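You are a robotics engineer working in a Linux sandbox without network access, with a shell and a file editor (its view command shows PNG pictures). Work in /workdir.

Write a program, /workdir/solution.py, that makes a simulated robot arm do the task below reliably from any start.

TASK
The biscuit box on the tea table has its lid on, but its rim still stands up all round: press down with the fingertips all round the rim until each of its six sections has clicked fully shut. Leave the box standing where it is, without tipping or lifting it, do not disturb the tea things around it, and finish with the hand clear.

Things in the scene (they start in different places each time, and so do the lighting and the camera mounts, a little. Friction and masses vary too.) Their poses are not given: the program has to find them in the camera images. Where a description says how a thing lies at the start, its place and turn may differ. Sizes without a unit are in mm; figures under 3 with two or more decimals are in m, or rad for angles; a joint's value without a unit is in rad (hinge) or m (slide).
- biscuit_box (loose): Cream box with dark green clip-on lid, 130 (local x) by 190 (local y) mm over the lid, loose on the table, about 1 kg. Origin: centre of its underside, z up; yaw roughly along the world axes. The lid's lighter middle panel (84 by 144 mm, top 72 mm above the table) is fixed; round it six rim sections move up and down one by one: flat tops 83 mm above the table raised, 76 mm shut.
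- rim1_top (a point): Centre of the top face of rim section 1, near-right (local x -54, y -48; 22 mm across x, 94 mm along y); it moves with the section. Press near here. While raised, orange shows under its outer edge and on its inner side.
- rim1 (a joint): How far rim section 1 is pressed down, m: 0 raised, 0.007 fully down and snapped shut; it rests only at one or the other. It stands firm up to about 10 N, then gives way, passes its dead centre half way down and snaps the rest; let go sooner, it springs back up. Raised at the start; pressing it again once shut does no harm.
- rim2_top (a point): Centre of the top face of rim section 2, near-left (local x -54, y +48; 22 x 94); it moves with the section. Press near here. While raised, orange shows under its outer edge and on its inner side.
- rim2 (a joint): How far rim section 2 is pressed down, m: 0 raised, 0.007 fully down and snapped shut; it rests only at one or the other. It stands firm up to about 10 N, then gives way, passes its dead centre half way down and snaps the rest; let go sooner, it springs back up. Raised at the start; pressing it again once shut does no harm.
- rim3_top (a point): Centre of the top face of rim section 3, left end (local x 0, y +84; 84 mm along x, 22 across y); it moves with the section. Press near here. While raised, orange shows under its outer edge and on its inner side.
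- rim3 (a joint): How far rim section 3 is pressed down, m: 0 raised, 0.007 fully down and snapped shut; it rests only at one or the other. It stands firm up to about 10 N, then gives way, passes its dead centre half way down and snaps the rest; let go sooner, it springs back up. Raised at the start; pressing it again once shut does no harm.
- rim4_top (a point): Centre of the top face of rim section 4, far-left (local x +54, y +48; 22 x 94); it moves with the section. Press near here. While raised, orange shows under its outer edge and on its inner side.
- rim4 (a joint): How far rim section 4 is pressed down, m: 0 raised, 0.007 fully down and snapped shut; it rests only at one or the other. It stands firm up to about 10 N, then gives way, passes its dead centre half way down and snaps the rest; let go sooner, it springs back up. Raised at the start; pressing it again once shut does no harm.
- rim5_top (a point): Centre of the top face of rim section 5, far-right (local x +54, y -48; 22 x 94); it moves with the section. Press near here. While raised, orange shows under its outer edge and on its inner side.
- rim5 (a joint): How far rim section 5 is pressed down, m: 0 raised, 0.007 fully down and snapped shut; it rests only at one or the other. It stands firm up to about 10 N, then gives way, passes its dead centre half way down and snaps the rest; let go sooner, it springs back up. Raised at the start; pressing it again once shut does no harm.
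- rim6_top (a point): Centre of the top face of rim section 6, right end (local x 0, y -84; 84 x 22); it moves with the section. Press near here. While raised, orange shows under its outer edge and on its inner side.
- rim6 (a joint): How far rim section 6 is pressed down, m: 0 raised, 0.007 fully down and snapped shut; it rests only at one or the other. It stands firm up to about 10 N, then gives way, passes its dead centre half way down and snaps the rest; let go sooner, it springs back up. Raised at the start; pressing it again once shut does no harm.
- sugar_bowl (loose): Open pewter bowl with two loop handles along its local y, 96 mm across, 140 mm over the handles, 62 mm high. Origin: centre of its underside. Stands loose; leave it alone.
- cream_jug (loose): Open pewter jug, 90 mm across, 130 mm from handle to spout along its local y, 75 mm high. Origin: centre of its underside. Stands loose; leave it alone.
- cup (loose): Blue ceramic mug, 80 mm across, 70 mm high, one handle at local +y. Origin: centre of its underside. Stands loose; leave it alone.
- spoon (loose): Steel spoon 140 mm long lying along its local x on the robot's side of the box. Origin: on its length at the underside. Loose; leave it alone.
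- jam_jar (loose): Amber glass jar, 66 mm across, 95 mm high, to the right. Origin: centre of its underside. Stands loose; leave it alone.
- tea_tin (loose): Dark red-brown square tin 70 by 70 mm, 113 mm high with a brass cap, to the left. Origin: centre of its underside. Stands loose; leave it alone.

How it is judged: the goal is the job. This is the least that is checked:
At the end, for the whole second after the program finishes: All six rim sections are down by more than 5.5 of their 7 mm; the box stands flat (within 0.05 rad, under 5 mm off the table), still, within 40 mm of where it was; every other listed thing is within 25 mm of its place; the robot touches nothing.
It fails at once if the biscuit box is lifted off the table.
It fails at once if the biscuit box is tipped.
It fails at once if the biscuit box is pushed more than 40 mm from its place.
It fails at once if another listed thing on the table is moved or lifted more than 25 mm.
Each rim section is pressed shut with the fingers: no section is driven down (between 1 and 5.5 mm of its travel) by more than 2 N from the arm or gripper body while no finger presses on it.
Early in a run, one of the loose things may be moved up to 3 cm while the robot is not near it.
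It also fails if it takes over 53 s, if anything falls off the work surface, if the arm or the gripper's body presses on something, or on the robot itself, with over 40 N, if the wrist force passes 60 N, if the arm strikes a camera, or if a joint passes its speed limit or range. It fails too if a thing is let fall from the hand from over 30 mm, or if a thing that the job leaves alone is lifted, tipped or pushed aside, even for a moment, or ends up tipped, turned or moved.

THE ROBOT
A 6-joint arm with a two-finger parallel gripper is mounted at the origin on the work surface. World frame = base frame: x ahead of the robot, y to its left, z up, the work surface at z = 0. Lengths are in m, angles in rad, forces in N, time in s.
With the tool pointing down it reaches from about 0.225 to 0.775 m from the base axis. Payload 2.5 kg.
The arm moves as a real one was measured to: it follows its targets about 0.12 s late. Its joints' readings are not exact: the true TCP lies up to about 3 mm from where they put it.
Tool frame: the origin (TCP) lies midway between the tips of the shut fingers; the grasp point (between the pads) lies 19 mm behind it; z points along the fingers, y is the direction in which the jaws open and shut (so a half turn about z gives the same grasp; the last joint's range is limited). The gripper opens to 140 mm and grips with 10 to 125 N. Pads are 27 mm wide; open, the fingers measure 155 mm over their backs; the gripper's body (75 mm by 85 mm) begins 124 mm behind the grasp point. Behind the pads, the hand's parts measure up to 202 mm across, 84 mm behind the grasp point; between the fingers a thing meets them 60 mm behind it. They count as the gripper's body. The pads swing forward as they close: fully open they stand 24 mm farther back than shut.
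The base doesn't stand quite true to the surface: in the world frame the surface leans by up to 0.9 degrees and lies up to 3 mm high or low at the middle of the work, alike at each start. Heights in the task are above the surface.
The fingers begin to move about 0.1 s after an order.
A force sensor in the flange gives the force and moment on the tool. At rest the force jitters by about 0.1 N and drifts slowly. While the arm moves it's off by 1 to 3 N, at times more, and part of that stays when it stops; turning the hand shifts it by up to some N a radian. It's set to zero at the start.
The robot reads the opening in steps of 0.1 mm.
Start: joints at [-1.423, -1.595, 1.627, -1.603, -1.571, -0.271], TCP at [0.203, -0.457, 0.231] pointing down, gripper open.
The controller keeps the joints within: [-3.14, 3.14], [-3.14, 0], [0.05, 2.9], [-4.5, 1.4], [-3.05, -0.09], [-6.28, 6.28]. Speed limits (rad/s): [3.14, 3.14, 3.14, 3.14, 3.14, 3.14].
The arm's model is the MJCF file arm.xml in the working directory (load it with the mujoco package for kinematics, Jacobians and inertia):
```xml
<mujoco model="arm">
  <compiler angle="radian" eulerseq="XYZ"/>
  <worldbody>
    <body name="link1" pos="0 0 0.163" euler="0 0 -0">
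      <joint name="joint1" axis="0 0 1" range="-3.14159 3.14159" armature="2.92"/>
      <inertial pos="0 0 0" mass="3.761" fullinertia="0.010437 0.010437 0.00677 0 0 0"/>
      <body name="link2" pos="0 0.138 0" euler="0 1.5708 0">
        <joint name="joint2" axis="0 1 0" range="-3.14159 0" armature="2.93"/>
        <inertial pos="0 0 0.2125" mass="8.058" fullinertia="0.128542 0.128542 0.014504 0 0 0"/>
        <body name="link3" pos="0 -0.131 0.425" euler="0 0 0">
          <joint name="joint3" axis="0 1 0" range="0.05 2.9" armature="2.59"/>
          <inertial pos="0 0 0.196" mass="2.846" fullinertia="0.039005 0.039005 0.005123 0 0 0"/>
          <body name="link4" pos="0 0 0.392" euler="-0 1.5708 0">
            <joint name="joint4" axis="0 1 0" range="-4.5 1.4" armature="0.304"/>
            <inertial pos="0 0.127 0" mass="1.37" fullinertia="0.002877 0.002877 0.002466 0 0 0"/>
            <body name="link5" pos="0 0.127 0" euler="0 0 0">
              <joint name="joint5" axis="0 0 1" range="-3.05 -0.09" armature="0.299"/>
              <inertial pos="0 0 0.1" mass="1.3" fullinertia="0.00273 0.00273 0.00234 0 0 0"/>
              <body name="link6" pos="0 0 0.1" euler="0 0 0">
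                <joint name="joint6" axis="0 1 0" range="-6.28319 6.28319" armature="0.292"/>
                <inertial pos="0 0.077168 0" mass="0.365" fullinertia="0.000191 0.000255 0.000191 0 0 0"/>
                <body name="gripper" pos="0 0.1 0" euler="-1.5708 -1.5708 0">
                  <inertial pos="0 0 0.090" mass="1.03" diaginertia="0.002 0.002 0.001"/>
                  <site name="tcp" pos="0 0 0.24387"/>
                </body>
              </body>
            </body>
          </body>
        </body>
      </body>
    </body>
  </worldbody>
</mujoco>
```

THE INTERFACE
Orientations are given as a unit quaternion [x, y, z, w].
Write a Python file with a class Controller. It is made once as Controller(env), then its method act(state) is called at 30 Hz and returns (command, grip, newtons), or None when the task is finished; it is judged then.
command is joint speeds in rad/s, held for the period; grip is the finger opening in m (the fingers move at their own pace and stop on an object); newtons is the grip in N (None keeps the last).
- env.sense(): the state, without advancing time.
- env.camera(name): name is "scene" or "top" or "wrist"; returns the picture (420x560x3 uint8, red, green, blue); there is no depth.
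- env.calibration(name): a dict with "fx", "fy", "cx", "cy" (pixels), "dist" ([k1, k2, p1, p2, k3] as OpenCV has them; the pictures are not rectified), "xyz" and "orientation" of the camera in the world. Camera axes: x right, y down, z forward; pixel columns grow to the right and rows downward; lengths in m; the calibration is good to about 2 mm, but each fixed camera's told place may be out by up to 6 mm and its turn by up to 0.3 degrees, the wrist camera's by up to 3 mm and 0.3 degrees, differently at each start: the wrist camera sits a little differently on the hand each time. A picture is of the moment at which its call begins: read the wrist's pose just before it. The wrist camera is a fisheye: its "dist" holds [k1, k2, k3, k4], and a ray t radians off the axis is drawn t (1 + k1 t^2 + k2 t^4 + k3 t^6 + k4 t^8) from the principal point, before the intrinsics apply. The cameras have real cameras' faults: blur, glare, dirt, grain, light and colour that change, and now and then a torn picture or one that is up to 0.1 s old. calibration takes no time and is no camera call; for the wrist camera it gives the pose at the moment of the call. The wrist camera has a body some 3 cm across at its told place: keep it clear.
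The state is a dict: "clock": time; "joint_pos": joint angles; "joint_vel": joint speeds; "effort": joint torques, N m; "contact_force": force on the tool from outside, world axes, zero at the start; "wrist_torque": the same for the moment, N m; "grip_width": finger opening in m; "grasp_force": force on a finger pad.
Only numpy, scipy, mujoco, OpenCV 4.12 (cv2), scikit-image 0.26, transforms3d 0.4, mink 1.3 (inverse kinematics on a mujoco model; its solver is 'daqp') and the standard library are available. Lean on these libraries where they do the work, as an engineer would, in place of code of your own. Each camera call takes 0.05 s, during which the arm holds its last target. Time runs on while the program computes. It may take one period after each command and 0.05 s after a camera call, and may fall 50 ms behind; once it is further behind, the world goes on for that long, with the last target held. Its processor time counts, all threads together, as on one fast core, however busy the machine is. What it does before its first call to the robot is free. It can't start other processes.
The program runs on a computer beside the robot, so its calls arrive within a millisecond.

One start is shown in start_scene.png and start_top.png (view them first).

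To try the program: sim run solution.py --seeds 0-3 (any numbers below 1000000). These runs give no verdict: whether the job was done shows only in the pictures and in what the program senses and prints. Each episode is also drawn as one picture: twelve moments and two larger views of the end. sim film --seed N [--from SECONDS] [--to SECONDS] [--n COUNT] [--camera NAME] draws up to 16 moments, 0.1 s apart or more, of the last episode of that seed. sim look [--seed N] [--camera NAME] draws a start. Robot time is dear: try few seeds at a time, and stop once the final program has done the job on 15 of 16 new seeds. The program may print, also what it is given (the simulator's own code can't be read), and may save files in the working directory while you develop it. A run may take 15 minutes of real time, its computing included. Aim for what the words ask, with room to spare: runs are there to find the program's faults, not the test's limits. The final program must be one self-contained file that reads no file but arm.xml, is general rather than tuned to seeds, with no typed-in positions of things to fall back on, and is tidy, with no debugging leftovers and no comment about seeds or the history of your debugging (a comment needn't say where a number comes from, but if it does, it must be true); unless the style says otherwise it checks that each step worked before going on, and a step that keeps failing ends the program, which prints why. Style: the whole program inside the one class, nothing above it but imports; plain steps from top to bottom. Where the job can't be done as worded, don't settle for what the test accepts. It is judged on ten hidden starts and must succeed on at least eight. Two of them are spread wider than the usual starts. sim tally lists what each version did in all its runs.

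```bash
cd /workdir; ls -la; cat arm.xml | head -5; sim --help; nproc
```

View /workdir/start_scene.png

View /workdir/start_top.png

```text
total 576
drwxr-xr-x  3 agent agent   4096 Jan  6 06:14 .
drwxr-xr-x 23 root  root    4096 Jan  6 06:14 ..
-rw-r--r--  1 agent agent   1910 Jan  1  1970 arm.xml
drwxr-xr-x  2 agent agent   4096 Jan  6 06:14 pics
-rw-r--r--  1 agent agent 334544 Jan  1  1970 start_scene.png
-rw-r--r--  1 agent agent 234570 Jan  1  1970 start_top.png
<mujoco model="arm">
  <compiler angle="radian" eulerseq="XYZ"/>
  <worldbody>
    <body name="link1" pos="0 0 0.163" euler="0 0 -0">
      <joint name="joint1" axis="0 0 1" range="-3.14159 3.14159" armature="2.92"/>
usage: sim [-h] {run,look,film,tally} ...

positional arguments:
  {run,look,film,tally}

options:
  -h, --help            show this help message and exit
4
```

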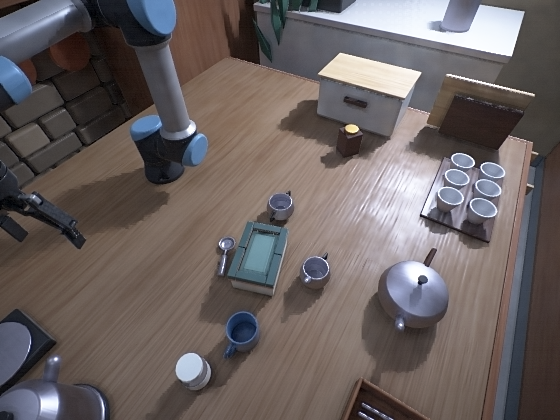

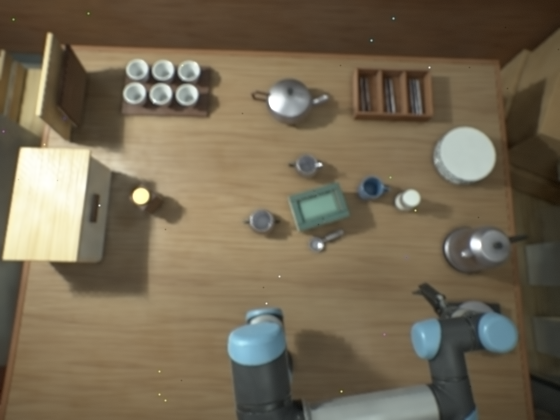

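```bash
cd /workdir; for c in run look film tally; do sim $c --help; done; ls pics; for s in 1 2 3 4 5 6; do sim look --seed $s --camera top; done; sim look --seed 1 --camera wrist; ls pics
```

```text
usage: sim run [-h] [--seeds SEEDS] [--film] program

positional arguments:
  program

options:
  -h, --help     show this help message and exit
  --seeds SEEDS
  --film
usage: sim look [-h] [--seed SEED] [--camera CAMERA]

options:
  -h, --help       show this help message and exit
  --seed SEED
  --camera CAMERA
usage: sim film [-h] [--seed SEED] [--from START] [--to STOP] [--n N]
                [--camera CAMERA]

options:
  -h, --help       show this help message and exit
  --seed SEED
  --from START
  --to STOP
  --n N
  --camera CAMERA
usage: sim tally [-h] [program]

positional arguments:
  program

options:
  -h, --help  show this help message and exit
picture: /workdir/pics/look_1.png
picture: /workdir/pics/look_2.png
picture: /workdir/pics/look_3.png
picture: /workdir/pics/look_4.png
picture: /workdir/pics/look_5.png
picture: /workdir/pics/look_6.png
picture: /workdir/pics/look_7.png
look_1.png
look_2.png
look_3.png
look_4.png
look_5.png
look_6.png
look_7.png
```

```bash
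cd /workdir; python -c "
import cv2,numpy as np
I=[cv2.imread(f'pics/look_{i}.png') for i in range(1,8)]
print([i.shape for i in I])
I=[cv2.resize(i,(560,420)) for i in I]
cv2.imwrite('m.png',np.vstack([np.hstack(I[:3]),np.hstack(I[3:6])]))"
```

View /workdir/m.png

View /workdir/pics/look_7.png

```text
[(420, 560, 3), (420, 560, 3), (420, 560, 3), (420, 560, 3), (420, 560, 3), (420, 560, 3), (420, 560, 3)]
```

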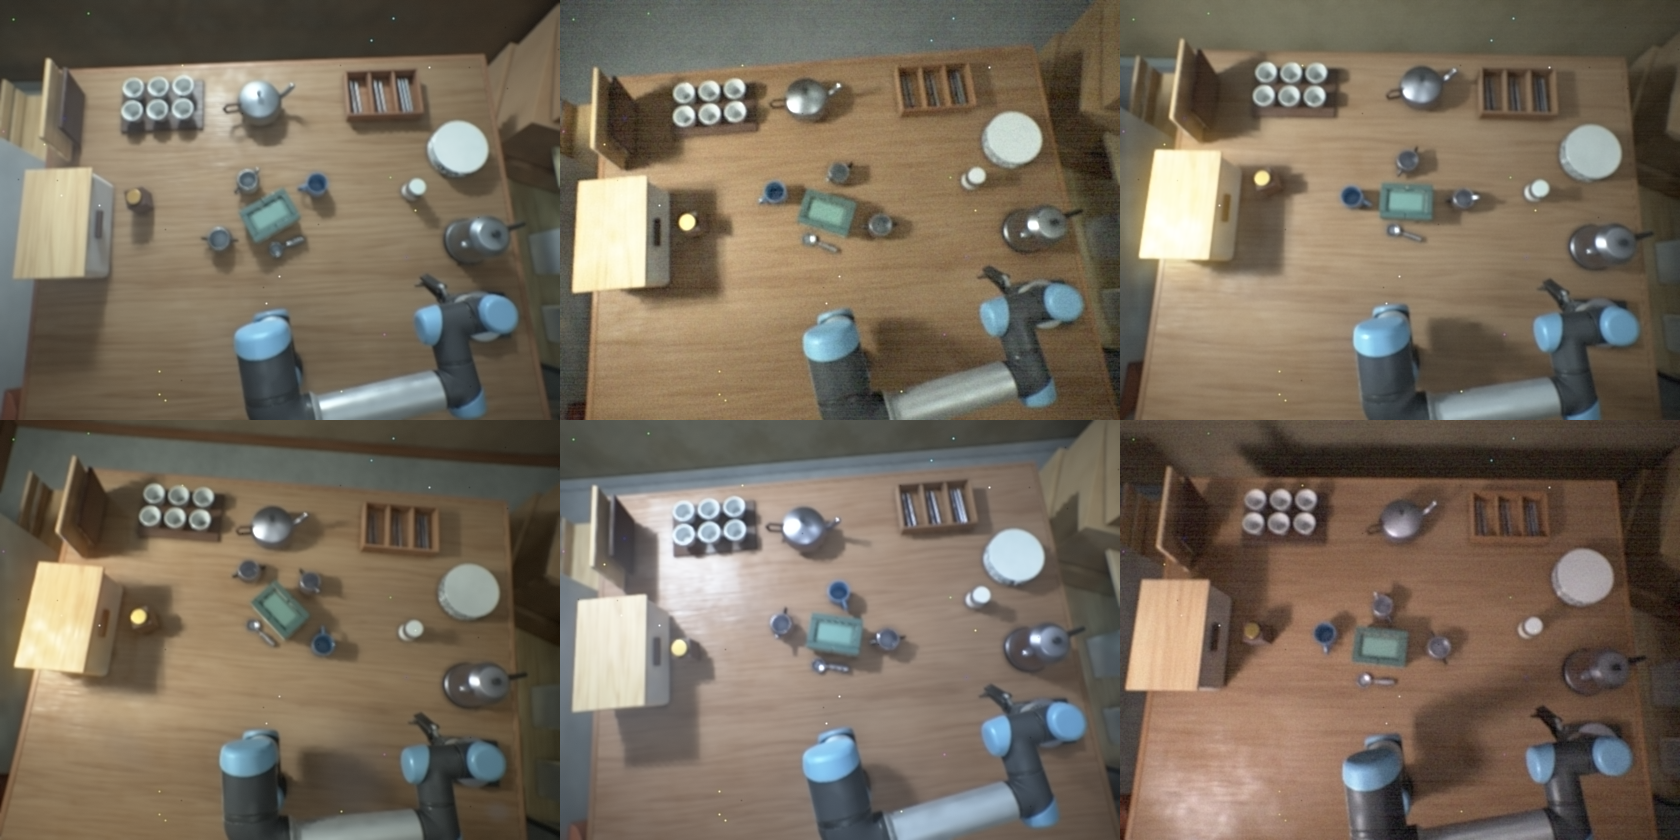

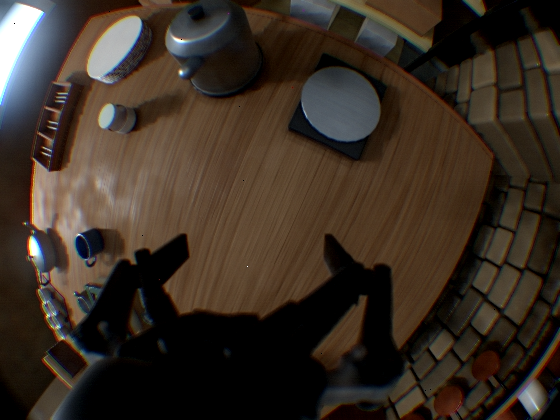

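```bash
cd /workdir; mkdir -p data; cat > probe.py <<'E'
import numpy as np, cv2, mujoco, pickle, time
from scipy.spatial.transform import Rotation as Rot
class Controller:
    def __init__(s, env):
        s.env=env; s.m=mujoco.MjModel.from_xml_path('arm.xml'); s.d=mujoco.MjData(s.m); s.g=s.run(); s.rec=[]; s.log=[]; s.qc=None
    def act(s,st):
        s.st=st
        if s.qc is None: s.qc=np.array(st['joint_pos'])
        s.log.append((dict(st),s.qc.copy()))
        v=next(s.g,None)
        if v is None: return None
        s.qc=s.qc+v/30
        return v,0.0,40
    def fk(s,q):
        s.d.qpos[:]=q; mujoco.mj_kinematics(s.m,s.d); mujoco.mj_comPos(s.m,s.d)
        return s.d.site_xpos[0].copy(), s.d.site_xmat[0].reshape(3,3).copy()
    def ik(s,p,R,q):
        q=q.copy()
        for i in range(30):
            a,B=s.fk(q); J=np.zeros((6,6)); mujoco.mj_jacSite(s.m,s.d,J[:3],J[3:],0)
            e=np.r_[p-a,Rot.from_matrix(R@B.T).as_rotvec()]
            q+=np.clip(np.linalg.solve(J,e),-.3,.3)
            if abs(e).max()<1e-6: break
        return q
    def go(s,p,yaw,T):
        R=Rot.from_euler('xz',[np.pi,yaw]).as_matrix()
        q0=s.qc.copy(); q1=s.ik(np.array(p),R,q0); n=int(T*30)
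        for i in range(1,n+1):
            u=i/n; u=u**3*(10-15*u+6*u*u)
            yield (q0+(q1-q0)*u-s.qc)*30
        for i in range(12): yield np.zeros(6)
    def snap(s,n):
        c=s.env.calibration(n); st=s.env.sense(); im=s.env.camera(n); s.rec.append((n,c,im,st)); return c,im
    def run(s):
        p,R=s.fk(s.qc); print(p,R)
        for n in ('scene','wrist','top'):
            c,im=s.snap(n); print(n,c)
            if n=='wrist': print('cam in tool',R.T@(c['xyz']-p), R.T@Rot.from_quat(c['orientation']).as_matrix())
        xs,ys=np.meshgrid(np.arange(.2,.85,.004),np.arange(-.4,.4,.004),indexing='ij')
        P=np.c_[xs.ravel(),ys.ravel(),np.full(xs.size,.08)]
        pc=Rot.from_quat(c['orientation']).inv().apply(P-c['xyz'])
        K=np.array([[c['fx'],0,c['cx']],[0,c['fy'],c['cy']],[0,0,1]])
        uv=cv2.projectPoints(pc,np.zeros(3),np.zeros(3),K,np.array(c['dist']))[0].reshape(*xs.shape,2).astype('f')
        w=cv2.remap(im,uv,None,1).astype('f')+5
        g=cv2.blur(np.log(w[...,1]/w[...,0])-.5*np.maximum(0,np.log(w[...,2]/w[...,1]))*3,(31,31)); i=np.unravel_index(g.argmax(),g.shape)
        x,y=xs[i],ys[i]; print('box',x,y)
        y0=np.arctan2(R[1,0],R[0,0]); print('yaw0',y0)
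        yield from s.go([x,y,.25],y0+np.pi/2,2.5); s.snap('wrist'); s.snap('top'); s.snap('scene')
        yield from s.go([x,y,.16],y0+np.pi/2,1); s.snap('wrist')
        yield from s.go([x,y,.16],y0,1.5); s.snap('wrist')
        yield from s.go([x,y,.16],y0+np.pi,2.5); s.snap('wrist')
        pickle.dump((s.rec,s.log),open(f'data/p_{x:.3f}_{y:.3f}.pkl','wb'))
E
sim run probe.py --seeds 1-2; ls data pics
```

```text
seed 1: ran (10.85 s)
  peaks (forces smoothed over 0.04 s; joint_speed as a share of its limit): {'wrist_N': 0.83, 'joint_speed': 0.74}
  printed:
    [ 0.20334384 -0.45679824  0.23118814] [[ 4.06653490e-01 -9.13582475e-01  4.34076638e-06]
     [-9.13582475e-01 -4.06653490e-01  3.36335433e-06]
     [-1.30751377e-06 -5.33336787e-06 -1.00000000e+00]]
    scene {'fx': 305.08333333333337, 'fy': 305.08333333333337, 'cx': 279.7916666666667, 'cy': 209.79166666666666, 'dist': array([0., 0., 0., 0., 0.]), 'xyz': array([ 0.86923965, -0.53743758,  0.83459458]), 'orientation': array([ 0.90751463,  0.25113111, -0.09028137, -0.32434494])}
    wrist {'fx': 215.852, 'fy': 215.845, 'cx': 279.1535, 'cy': 218.145, 'dist': array([-2.257e-02,  2.700e-03, -1.720e-03, -2.000e-05]), 'xyz': array([ 0.21057468, -0.53235771,  0.4543851 ]), 'orientation': array([-0.20616203,  0.97244724,  0.10645571, -0.02260028])}
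    cam in tool [ 0.07196997  0.02411937 -0.22319718] [[-9.61114806e-04 -9.76312641e-01 -2.16362437e-01]
     [ 9.99999536e-01 -9.52683361e-04 -1.43266795e-04]
     [-6.62517112e-05 -2.16362475e-01  9.76313103e-01]]
    top {'fx': 372.64500000000004, 'fy': 372.64500000000004, 'cx': 279.5, 'cy': 209.5, 'dist': array([-0.05,  0.06,  0.  ,  0.  ,  0.  ]), 'xyz': array([2.75700457e-01, 1.13022780e-03, 1.40562193e+00]), 'orientation': array([-0.68983683,  0.71666988, -0.07275114,  0.07222672])}
    box 0.5320000000000003 0.036000000000000365
    yaw0 -1.1520083268043018
seed 2: ran (10.85 s)
  peaks (forces smoothed over 0.04 s; joint_speed as a share of its limit): {'wrist_N': 0.84, 'joint_speed': 0.74}
  printed:
    [ 0.20334618 -0.45678019  0.23117514] [[ 4.06675416e-01 -9.13572715e-01 -3.65603376e-05]
     [-9.13572714e-01 -4.06675417e-01  3.36803954e-05]
     [-4.56376808e-05  1.97035381e-05 -9.99999999e-01]]
    scene {'fx': 305.08333333333337, 'fy': 305.08333333333337, 'cx': 279.7916666666667, 'cy': 209.79166666666666, 'dist': array([0., 0., 0., 0., 0.]), 'xyz': array([ 0.88587745, -0.50971982,  0.85848429]), 'orientation': array([ 0.91323848,  0.25912692, -0.09682819, -0.2991204 ])}
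    wrist {'fx': 215.852, 'fy': 215.845, 'cx': 279.1535, 'cy': 218.145, 'dist': array([-2.257e-02,  2.700e-03, -1.720e-03, -2.000e-05]), 'xyz': array([ 0.21057791, -0.53235668,  0.45438353]), 'orientation': array([-0.20616203,  0.97244724,  0.10645571, -0.02260028])}
    cam in tool [ 0.07197541  0.02413278 -0.22321119] [[-9.85117687e-04 -9.76322208e-01 -2.16319153e-01]
     [ 9.99999514e-01 -9.70698850e-04 -1.72903614e-04]
     [-4.11711156e-05 -2.16319218e-01  9.76322689e-01]]
    top {'fx': 372.64500000000004, 'fy': 372.64500000000004, 'cx': 279.5, 'cy': 209.5, 'dist': array([-0.05,  0.06,  0.  ,  0.  ,  0.  ]), 'xyz': array([0.28715661, 0.01811755, 1.41076884]), 'orientation': array([-0.67107635,  0.73436996, -0.07806575,  0.06529192])}
    box 0.5520000000000003 0.024000000000000354
    yaw0 -1.151984326611748
seed 1 drawn, picture: /workdir/pics/film_2_1.png
seed 2 drawn, picture: /workdir/pics/film_2_2.png
2 run
data:
p_0.532_0.036.pkl
p_0.552_0.024.pkl

pics:
film_2_1.png
film_2_2.png
look_1.png
look_2.png
look_3.png
look_4.png
look_5.png
look_6.png
look_7.png
```

```bash
cd /workdir; python -c "
import cv2,numpy as np,pickle,glob
rows=[]
for f in sorted(glob.glob('data/p_*')):
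    r,l=pickle.load(open(f,'rb'))
    rows.append(np.hstack([r[i][2][...,::-1] for i in (3,6,7,8)]))
cv2.imwrite('m.png',np.vstack(rows))"
```

View /workdir/m.png

View /workdir/pics/film_2_1.png

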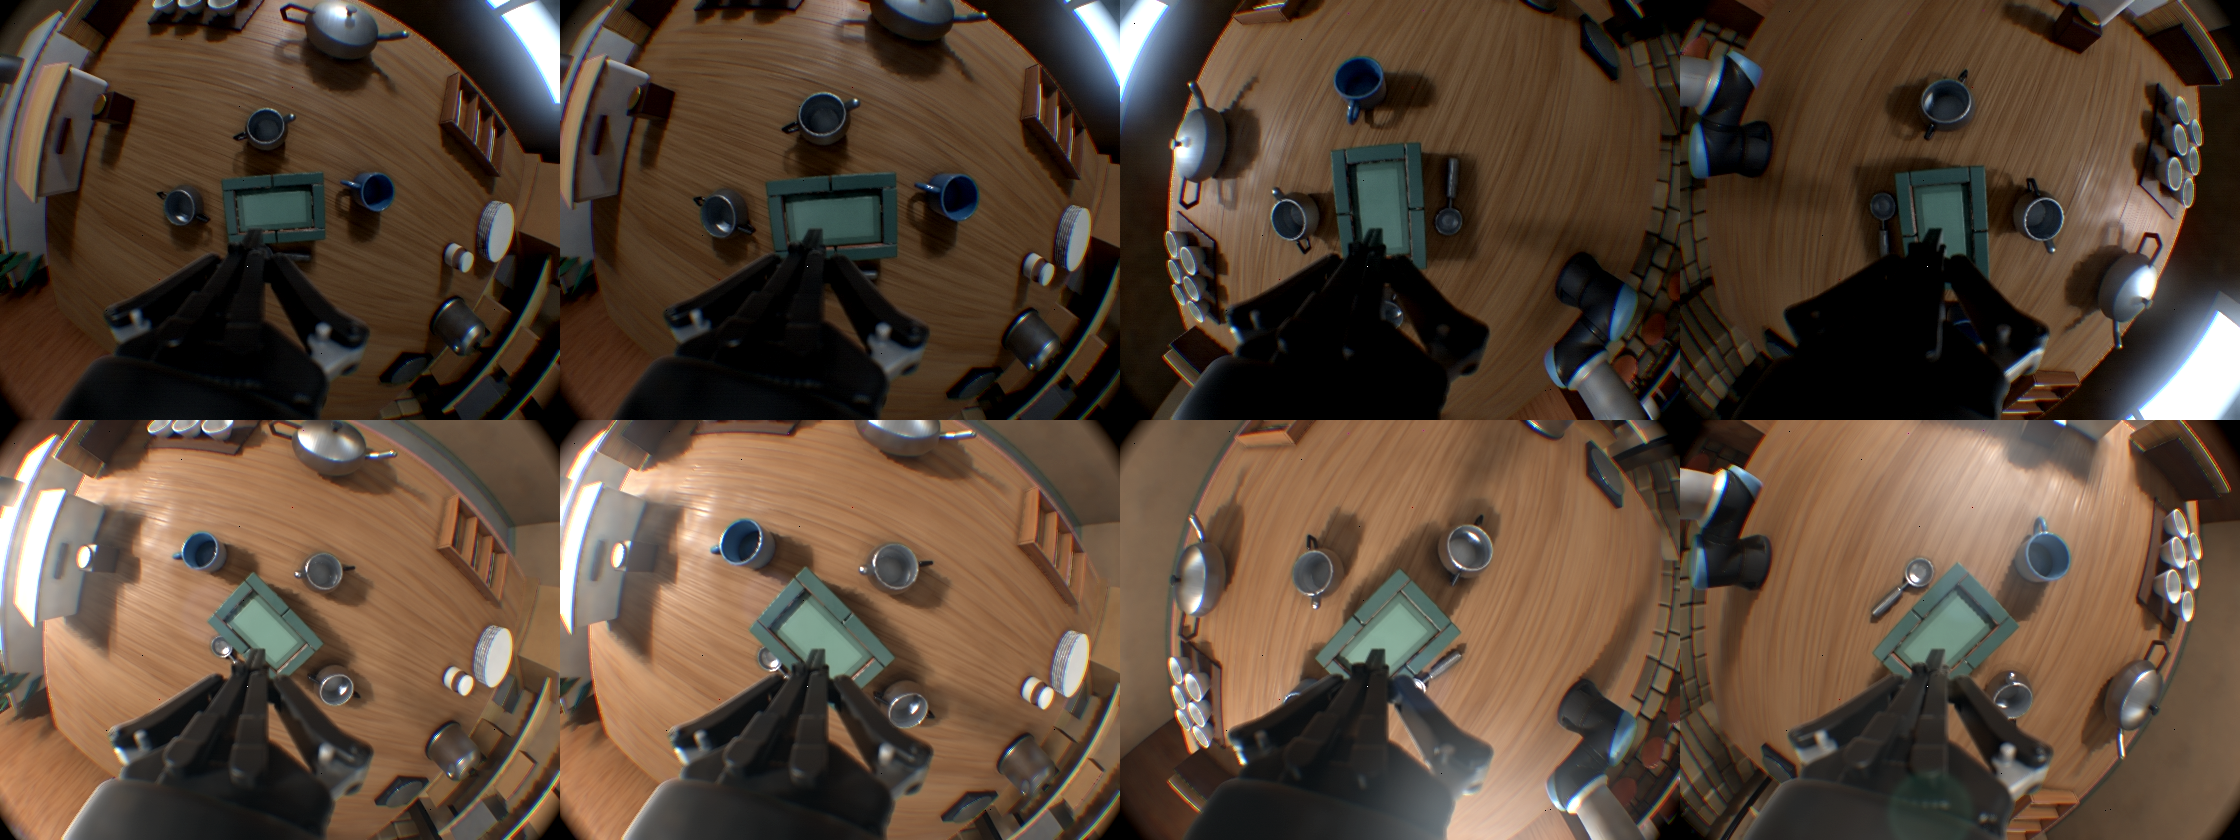

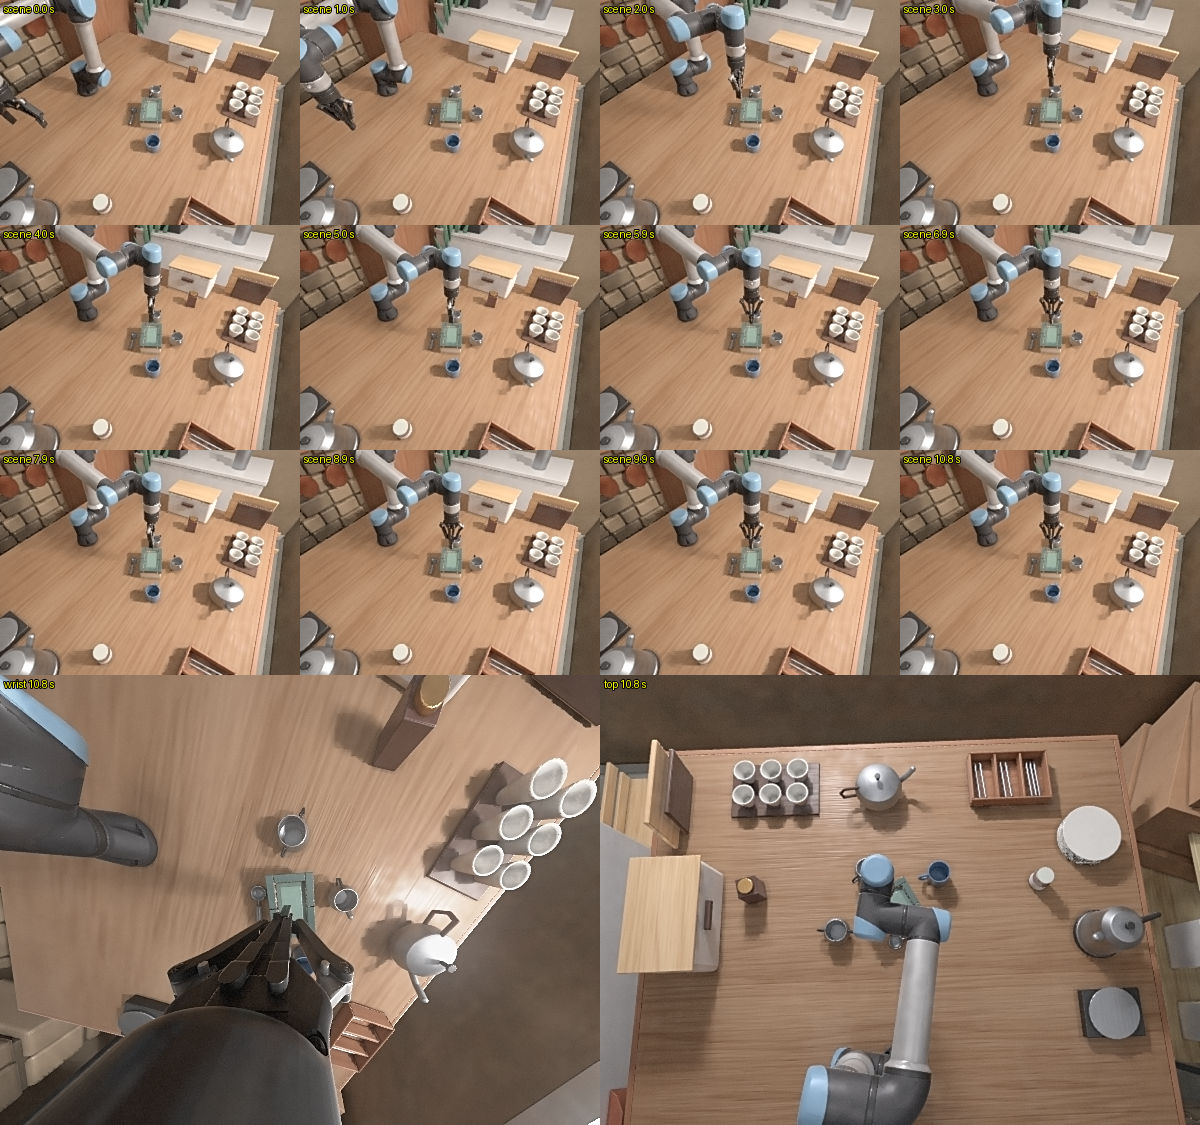

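```bash
cd /workdir; cat > util.py <<'E'
import numpy as np, cv2
from scipy.spatial.transform import Rotation as Rot
def proj(n,c,P):
    pc=Rot.from_quat(c['orientation']).inv().apply(P.reshape(-1,3)-c['xyz'])
    K=np.array([[c['fx'],0,c['cx']],[0,c['fy'],c['cy']],[0,0,1]])
    f=cv2.fisheye.projectPoints if n=='wrist' else cv2.projectPoints
    return f(pc[None],np.zeros(3),np.zeros(3),K,np.array(c['dist']))[0].reshape(*P.shape[:-1],2).astype('f')
def warp(n,c,im,x,y,h=.14,r=.0007,z=.083):
    a=np.arange(h,-h,-r); X,Y=np.meshgrid(x+a,y+a,indexing='ij')
    return cv2.remap(im,proj(n,c,np.dstack([X,Y,X*0+z])),None,cv2.INTER_CUBIC)
E
python -c "
import cv2,numpy as np,pickle,glob
from util import *
rows=[]
for f in sorted(glob.glob('data/p_*')):
    r,l=pickle.load(open(f,'rb')); x,y=map(float,f[:-4].split('_')[1:])
    W=[warp(*r[i][:3],x,y) for i in (2,0,6,7,8)]
    rows.append(np.hstack([np.clip(w*(110/w.mean()),0,255).astype('u1') for w in W])[...,::-1])
cv2.imwrite('m.png',np.vstack(rows))
for s,q in l[::12]: print(round(s['clock'],2),np.round(s['joint_pos']-q,4),np.round(s['contact_force'],1),s['grip_width'],round(s['grasp_force'],1))
"
```

View /workdir/m.png

```text
0.0 [0. 0. 0. 0. 0. 0.] [0. 0. 0.] 0.140052 0.0
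0.55 [-0.0213 -0.0022  0.0031 -0.0009 -0.      0.006 ] [-0.9 -0.3  0.1] 0.067716 0.0
0.95 [-0.0689 -0.0072  0.0102 -0.003  -0.0001  0.0196] [-0.9 -0.3  0.3] 0.0 0.0
1.35 [-0.0992 -0.0102  0.0146 -0.0044 -0.      0.0282] [-0.9 -0.  -1.1] 0.0 0.0
1.75 [-0.0916 -0.0094  0.0136 -0.0041  0.0001  0.0261] [ 0.3  0.9 -0.4] 0.0 0.0
2.15 [-0.0508 -0.0053  0.0076 -0.0023  0.0001  0.0146] [-0.6  2.6 -0.2] 0.0 0.0
2.55 [-0.0074 -0.0008  0.0011 -0.0004  0.0001  0.0022] [-1.2  2.8  0. ] 0.0 0.0
2.95 [-0.0001 -0.     -0.      0.      0.     -0.    ] [-0.9  2.   0.3] 0.0 0.0
3.5 [-0.     -0.0022 -0.0214  0.023   0.     -0.    ] [-1.   2.5  1.3] 0.0 0.0
3.9 [-0.     -0.0035 -0.0369  0.0405  0.     -0.    ] [-1.   3.   0.6] 0.0 0.0
4.3 [-0.0001  0.     -0.0009  0.0012  0.     -0.    ] [-0.6  2.6  0.4] 0.0 0.0
4.75 [-0.      0.      0.     -0.      0.     -0.0039] [-0.6  3.   0.6] 0.0 0.0
5.15 [ 0.000e+00  0.000e+00 -1.000e-04  0.000e+00  0.000e+00 -1.415e-01] [-0.8  2.1  0.3] 0.0 0.0
5.55 [-1.000e-04 -0.000e+00 -0.000e+00  0.000e+00 -0.000e+00 -2.102e-01] [-0.2  1.3  0.6] 0.0 0.0
5.95 [-0.     -0.     -0.      0.      0.     -0.0794] [0.  0.1 0.1] 0.0 0.0
6.35 [ 0.     -0.     -0.     -0.      0.     -0.0006] [ 0.3 -0.3  0.5] 0.0 0.0
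6.8 [-0.0001 -0.     -0.     -0.      0.      0.0112] [ 0.6 -0.3  0.3] 0.0 0.0
7.2 [-0.     -0.     -0.     -0.      0.      0.1143] [0.  0.1 0.5] 0.0 0.0
7.6 [-1.000e-04 -0.000e+00 -0.000e+00  0.000e+00  0.000e+00  2.254e-01] [0.4 1.2 0.9] 0.0 0.0
8.0 [-0.     -0.      0.      0.     -0.      0.2579] [-1.   2.9  1. ] 0.0 0.0
8.4 [-1.000e-04 -0.000e+00 -0.000e+00 -0.000e+00  0.000e+00  1.909e-01] [-2.4  2.9  0.3] 0.0 0.0
8.8 [-0.     -0.     -0.     -0.      0.      0.0693] [-3.4  1.7  0.9] 0.0 0.0
9.2 [-0.      0.     -0.     -0.      0.      0.0013] [-3.9  1.8  0.4] 0.0 0.0
```

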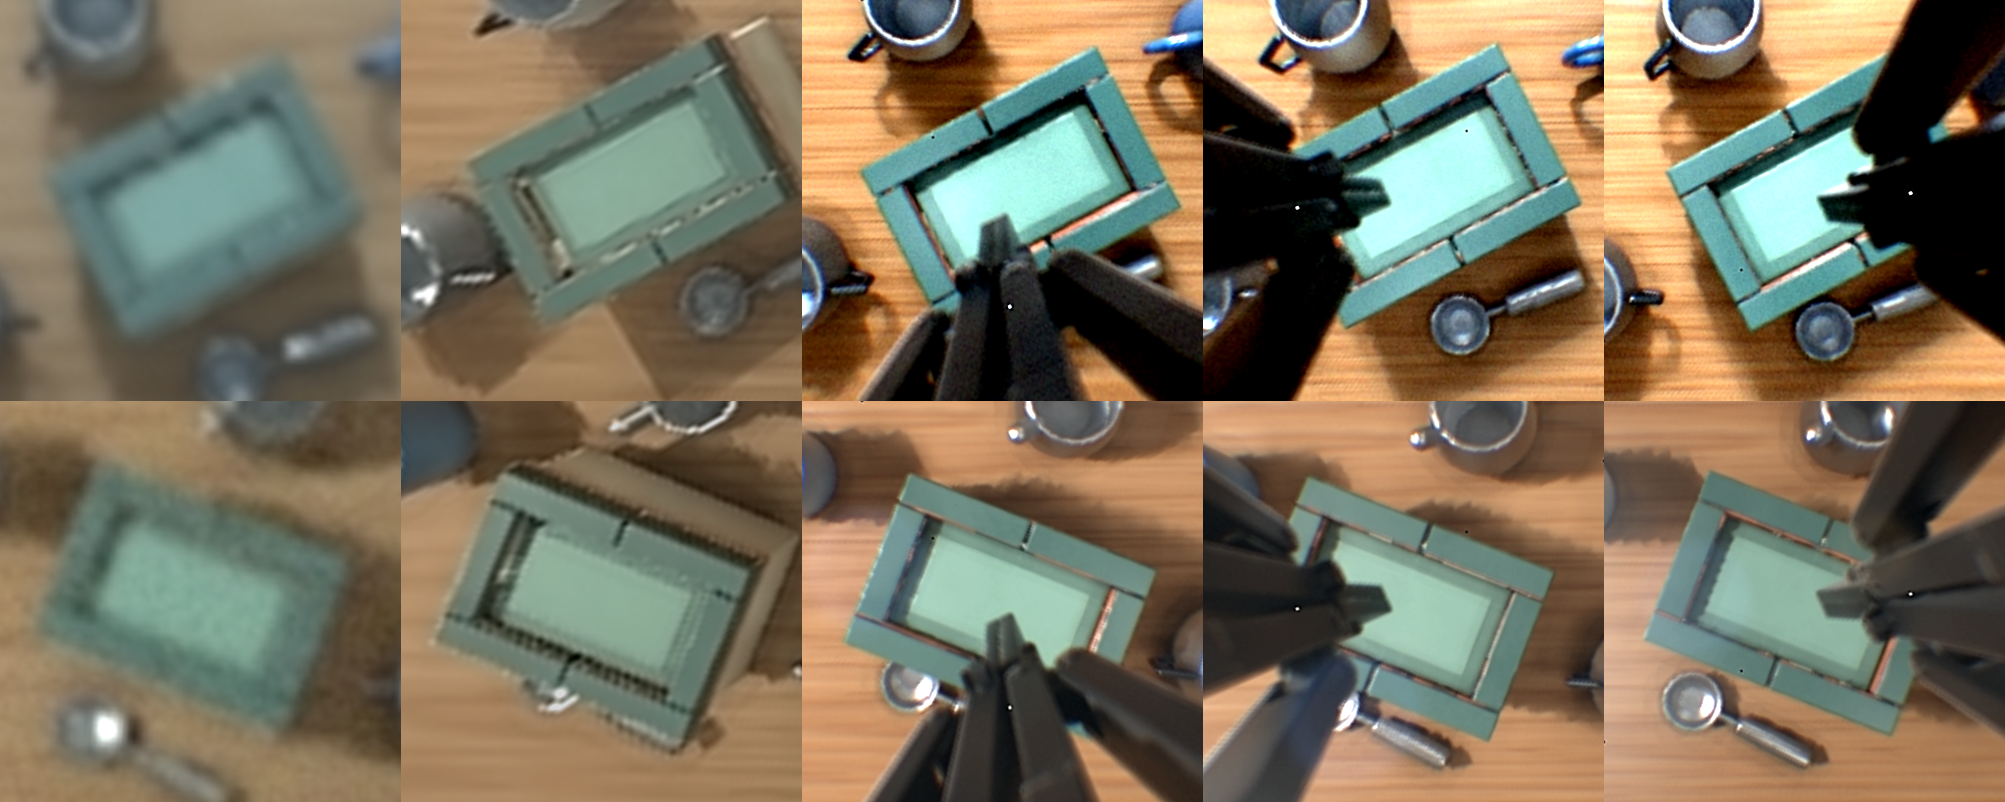

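```bash
cd /workdir; cat > solution.py <<'E'
import cv2
import mujoco
import numpy as np
from scipy.ndimage import map_coordinates
from scipy.optimize import minimize
from scipy.spatial.transform import Rotation


class Controller:
    """Finds the biscuit box and clicks its six rim sections shut with the closed fingertips."""

    DT = 1 / 30
    GRIP_FORCE = 60.0
    LID_HALF = np.array([0.065, 0.095])
    RAISED_Z = 0.083
    SECTIONS = {6: (0.0, -0.083), 1: (-0.053, -0.048), 2: (-0.053, 0.048),
                3: (0.0, 0.083), 4: (0.053, 0.048), 5: (0.053, -0.048)}
    HOVER_Z = 0.100
    LOOK_Z = 0.16

    class Failure(Exception):
        pass

    def __init__(self, env):
        self.env = env
        self.model = mujoco.MjModel.from_xml_path("arm.xml")
        self.data = mujoco.MjData(self.model)
        self.state = env.sense()
        self.target = np.array(self.state["joint_pos"], float)
        self.steps = self.job()

    def act(self, state):
        self.state = state
        try:
            target = next(self.steps)
        except StopIteration:
            return None
        except self.Failure as why:
            print("Stopped:", why)
            return None
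        speeds = (target - self.target) / self.DT
        self.target = target
        return speeds, 0.0, self.GRIP_FORCE

    def job(self):
        box, q = self.find_lid("top", (0.5, 0.0), 0.42, 0.004)
        print('top', box, q)
        yaw = box[2] + np.pi / 2
        yield from self.move(self.on_box(box, (0, -0.12), 0.22), yaw)
        yield from self.move(self.on_box(box, (0, -0.12), self.LOOK_Z), yaw)
        yield from self.wait(0.3)
        box, q = self.find_lid("wrist", box[:2], 0.18, 0.002)
        print('wrist', box, q)
        yaw = box[2] + np.pi / 2
        for n, spot in self.SECTIONS.items():
            p = self.on_box(box, spot, self.HOVER_Z)
            yield from self.move(p, yaw)
            yield from self.wait(0.3)
            f0 = self.state["contact_force"][2]
            v = {6: 0.004, 1: 0.006, 2: .008}.get(n, 0.008)
            while p[2] > 0.068 and self.state["contact_force"][2] - f0 < 16:
                p[2] -= (v if p[2] < 0.09 else 0.02) * self.DT
                yield self.ik(p, yaw)
            yield from self.wait(0.2)
            p[2] = self.HOVER_Z
            yield from self.move(p, yaw)
        yield from self.move(self.on_box(box, (0, -0.12), self.LOOK_Z), yaw)
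        yield from self.wait(0.3)
        print(self.find_lid("wrist", box[:2], 0.18, 0.002))

    def find_lid(self, camera, centre, reach, step):
        calib = self.env.calibration(camera)
        picture = self.env.camera(camera)
        return self.fit(camera, calib, picture, centre, reach, step)

    def fit(self, camera, calib, picture, centre, reach, step):
        red, green, blue = cv2.split(np.log(cv2.GaussianBlur(picture.astype(np.float32), (0, 0), 0.7) + 6))
        greenness = np.clip(np.minimum(green - red, green - blue + 0.3), -0.3, 0.3)
        ticks = np.arange(-reach, reach, step)
        grid = np.stack(np.meshgrid(ticks, ticks, indexing="ij"), -1)
        plan = cv2.remap(greenness, self.project(camera, calib, grid + centre), None, cv2.INTER_LINEAR)
        n = int(0.13 / step)
        patch = np.stack(np.mgrid[-n:n + 1, -n:n + 1], -1) * step
        best = (-1.0, None)
        for yaw in np.radians(np.arange(-90, 90, 6)):
            inside = (np.abs(patch @ self.turn(yaw)) < self.LID_HALF).all(-1)
            match = cv2.matchTemplate(plan, inside.astype(np.float32), cv2.TM_CCOEFF_NORMED)
            i, j = np.unravel_index(match.argmax(), match.shape)
            if match[i, j] > best[0]:
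                best = (match[i, j], np.r_[grid[i + n, j + n] + centre, yaw])
        along = np.linspace(-0.9, 0.9, 30)
        normals = np.array([[1, 0], [-1, 0], [0, 1], [0, -1]])[:, None]
        outline = (normals + along[:, None] * normals[..., ::-1]) * self.LID_HALF

        def contrast(pose):
            sides = np.stack([outline * pose[3] + k * step * normals for k in (-1.5, -0.6, 0.6, 1.5)])
            cells = (sides @ self.turn(pose[2]).T + pose[:2] - centre + reach) / step
            seen = map_coordinates(plan, np.moveaxis(cells, -1, 0), order=1)
            return (seen[:2] - seen[2:]).mean((0, 2))

        start = np.r_[best[1], 1.0]
        simplex = np.vstack([start, start + np.diag([step, step, 0.04, 0.02])])
        pose = minimize(lambda p: -contrast(p).sum(), start, method="Nelder-Mead",
                        options={"initial_simplex": simplex, "xatol": 2e-4, "maxfev": 250}).x
        return pose[:3], (best[0], pose[3], contrast(pose).round(2))

    def project(self, camera, calib, xy):
        points = np.c_[xy.reshape(-1, 2), np.full(xy.size // 2, self.RAISED_Z)]
        rays = (points - calib["xyz"]) @ Rotation.from_quat(calib["orientation"]).as_matrix()
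        matrix = np.array([[calib["fx"], 0, calib["cx"]], [0, calib["fy"], calib["cy"]], [0, 0, 1]])
        lens = cv2.fisheye if camera == "wrist" else cv2
        pixels = lens.projectPoints(rays[None], np.zeros(3), np.zeros(3), matrix, np.array(calib["dist"], float))[0]
        return pixels.reshape(xy.shape).astype(np.float32)

    @staticmethod
    def turn(yaw):
        return np.array([[np.cos(yaw), -np.sin(yaw)], [np.sin(yaw), np.cos(yaw)]])

    def on_box(self, box, spot, z):
        return np.r_[box[:2] + self.turn(box[2]) @ spot, z]

    def fk(self, joints):
        self.data.qpos[:] = joints
        mujoco.mj_kinematics(self.model, self.data)
        return self.data.site_xpos[0].copy(), self.data.site_xmat[0].reshape(3, 3).copy()

    def ik(self, point, yaw):
        wanted = Rotation.from_euler("xz", [np.pi, yaw]).as_matrix()
        joints, jacobian = self.target.copy(), np.zeros((6, 6))
        for _ in range(20):
            at, axes = self.fk(joints)
            error = np.r_[point - at, Rotation.from_matrix(wanted @ axes.T).as_rotvec()]
            if np.abs(error).max() < 1e-6:
                return joints
            mujoco.mj_comPos(self.model, self.data)
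            mujoco.mj_jacSite(self.model, self.data, jacobian[:3], jacobian[3:], 0)
            joints += np.linalg.solve(jacobian, error)
        raise self.Failure(f"the point {point.round(3)} is out of reach")

    def move(self, point, yaw):
        start, axes = self.fk(self.target)
        start_yaw = np.arctan2(axes[1, 0], axes[0, 0])
        swing = (yaw - start_yaw + np.pi) % (2 * np.pi) - np.pi
        distance = np.linalg.norm(point - start)
        seconds = max(0.3, 2.4 * np.sqrt(distance), distance / 0.25, abs(swing) / 0.9)
        for u in np.linspace(0, 1, int(seconds / self.DT) + 1)[1:]:
            s = u ** 3 * (10 - 15 * u + 6 * u * u)
            yield self.ik(start + s * (point - start), start_yaw + s * swing)

    def wait(self, seconds):
        for _ in range(round(seconds / self.DT)):
            yield self.target
E
cat > mkdbg.sh <<'E'
sed 's/^class Controller:/class Base:/' solution.py > dbg.py
cat >> dbg.py <<'F'

import pickle
class Spy:
    def __init__(s, env): s.e=env; s.rec=[]
    def sense(s): return s.e.sense()
    def calibration(s,n): return s.e.calibration(n)
    def camera(s,n):
        c=s.e.calibration(n); im=s.e.camera(n); s.rec.append((n,c,im)); return im
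class Controller(Base):
    def __init__(s, env):
        s.spy=Spy(env); s.log=[]; super().__init__(s.spy)
    def act(s, st):
        r=super().act(st)
        s.log.append(np.r_[st['clock'],s.fk(st['joint_pos'])[0],s.fk(s.target)[0],st['contact_force'],st['wrist_torque'],st['grip_width']])
        if r is None:
            s.spy.camera('scene')
            k='%.4f_%.4f'%tuple(s.spy.rec[0][1]['xyz'][:2]); print('log',k)
            pickle.dump((s.spy.rec,np.array(s.log)),open(f'data/r_{k}.pkl','wb'))
        return r
F
E
python - <<'E'
import pickle,glob,time,numpy as np
from solution import Controller as C
c=C.__new__(C); np.set_printoptions(precision=4,suppress=True)
for f in sorted(glob.glob('data/p_*')):
    r,l=pickle.load(open(f,'rb'))
    for i in (2,0,3,6,7,8):
        t=time.process_time(); n=r[i][0]
        o=c.fit(*r[i][:3],*((b,.18,.002) if n=='wrist' else ((.5,0),.42,.004)))
        if n=='top': b=o[0][:2]
        print(n,o,round(time.process_time()-t,2))
E
sh mkdbg.sh; sim run dbg.py --seeds 3
```

```text
top (array([0.5337, 0.0335, 0.456 ]), (np.float32(0.8995166), np.float64(0.9966192746477304), array([0.11, 0.12, 0.13, 0.12], dtype=float32))) 0.21
scene (array([0.5457, 0.0161, 0.4739]), (np.float32(0.88431704), np.float64(1.0126719854722888), array([0.21, 0.2 , 0.09, 0.2 ], dtype=float32))) 0.16
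wrist (array([0.5398, 0.0237, 0.481 ]), (np.float32(0.84822774), np.float64(0.9910404176051038), array([0.37, 0.26, 0.34, 0.36], dtype=float32))) 0.16
wrist (array([0.5403, 0.0235, 0.4846]), (np.float32(0.8309174), np.float64(0.988603263266734), array([0.41, 0.17, 0.35, 0.4 ], dtype=float32))) 0.19
wrist (array([0.5424, 0.0232, 0.4886]), (np.float32(0.8301456), np.float64(0.9867892931281378), array([0.38, 0.46, 0.06, 0.37], dtype=float32))) 0.19
wrist (array([0.54  , 0.0208, 0.486 ]), (np.float32(0.7573909), np.float64(0.9903691779708688), array([0.39, 0.3 , 0.44, 0.06], dtype=float32))) 0.2
top (array([ 0.5562,  0.0286, -0.3539]), (np.float32(0.9234629), np.float64(1.00750449578995), array([0.14, 0.13, 0.14, 0.16], dtype=float32))) 0.18
scene (array([ 0.5511,  0.0287, -0.3887]), (np.float32(0.89338535), np.float64(1.0058843935985542), array([0.21, 0.13, 0.15, 0.19], dtype=float32))) 0.17
wrist (array([ 0.549 ,  0.0253, -0.3681]), (np.float32(0.82705456), np.float64(0.9871367551773299), array([0.32, 0.11, 0.28, 0.21], dtype=float32))) 0.17
wrist (array([ 0.549 ,  0.0254, -0.3699]), (np.float32(0.8172409), np.float64(0.9847768626433915), array([0.36, 0.14, 0.31, 0.18], dtype=float32))) 0.19
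wrist (array([ 0.5475,  0.0278, -0.3717]), (np.float32(0.7669535), np.float64(0.9831128218417526), array([0.33, 0.15, 0.07, 0.35], dtype=float32))) 0.18
wrist (array([ 0.5508,  0.0274, -0.3701]), (np.float32(0.8030217), np.float64(0.9792211552395184), array([0.2 , 0.31, 0.29, 0.1 ], dtype=float32))) 0.15
seed 3: ran (35.6 s)
  peaks (forces smoothed over 0.04 s; joint_speed as a share of its limit): {'wrist_N': 24.74, 'joint_speed': 0.33}
  printed:
    top [ 0.56788322 -0.01813121 -0.00672143] (np.float32(0.93368554), np.float64(1.0112342863280595), array([0.12, 0.14, 0.13, 0.13], dtype=float32))
    wrist [ 0.56702329 -0.01606606 -0.01033874] (np.float32(0.9198215), np.float64(0.9824840460105398), array([0.4 , 0.33, 0.33, 0.43], dtype=float32))
    (array([ 0.56965592, -0.01782553, -0.01438647]), (np.float32(0.9193232), np.float64(0.9622796850571811), array([0.39, 0.33, 0.33, 0.43], dtype=float32)))
    log 0.3002_0.0013
seed 3 drawn, picture: /workdir/pics/film_3_3.png
1 run
```

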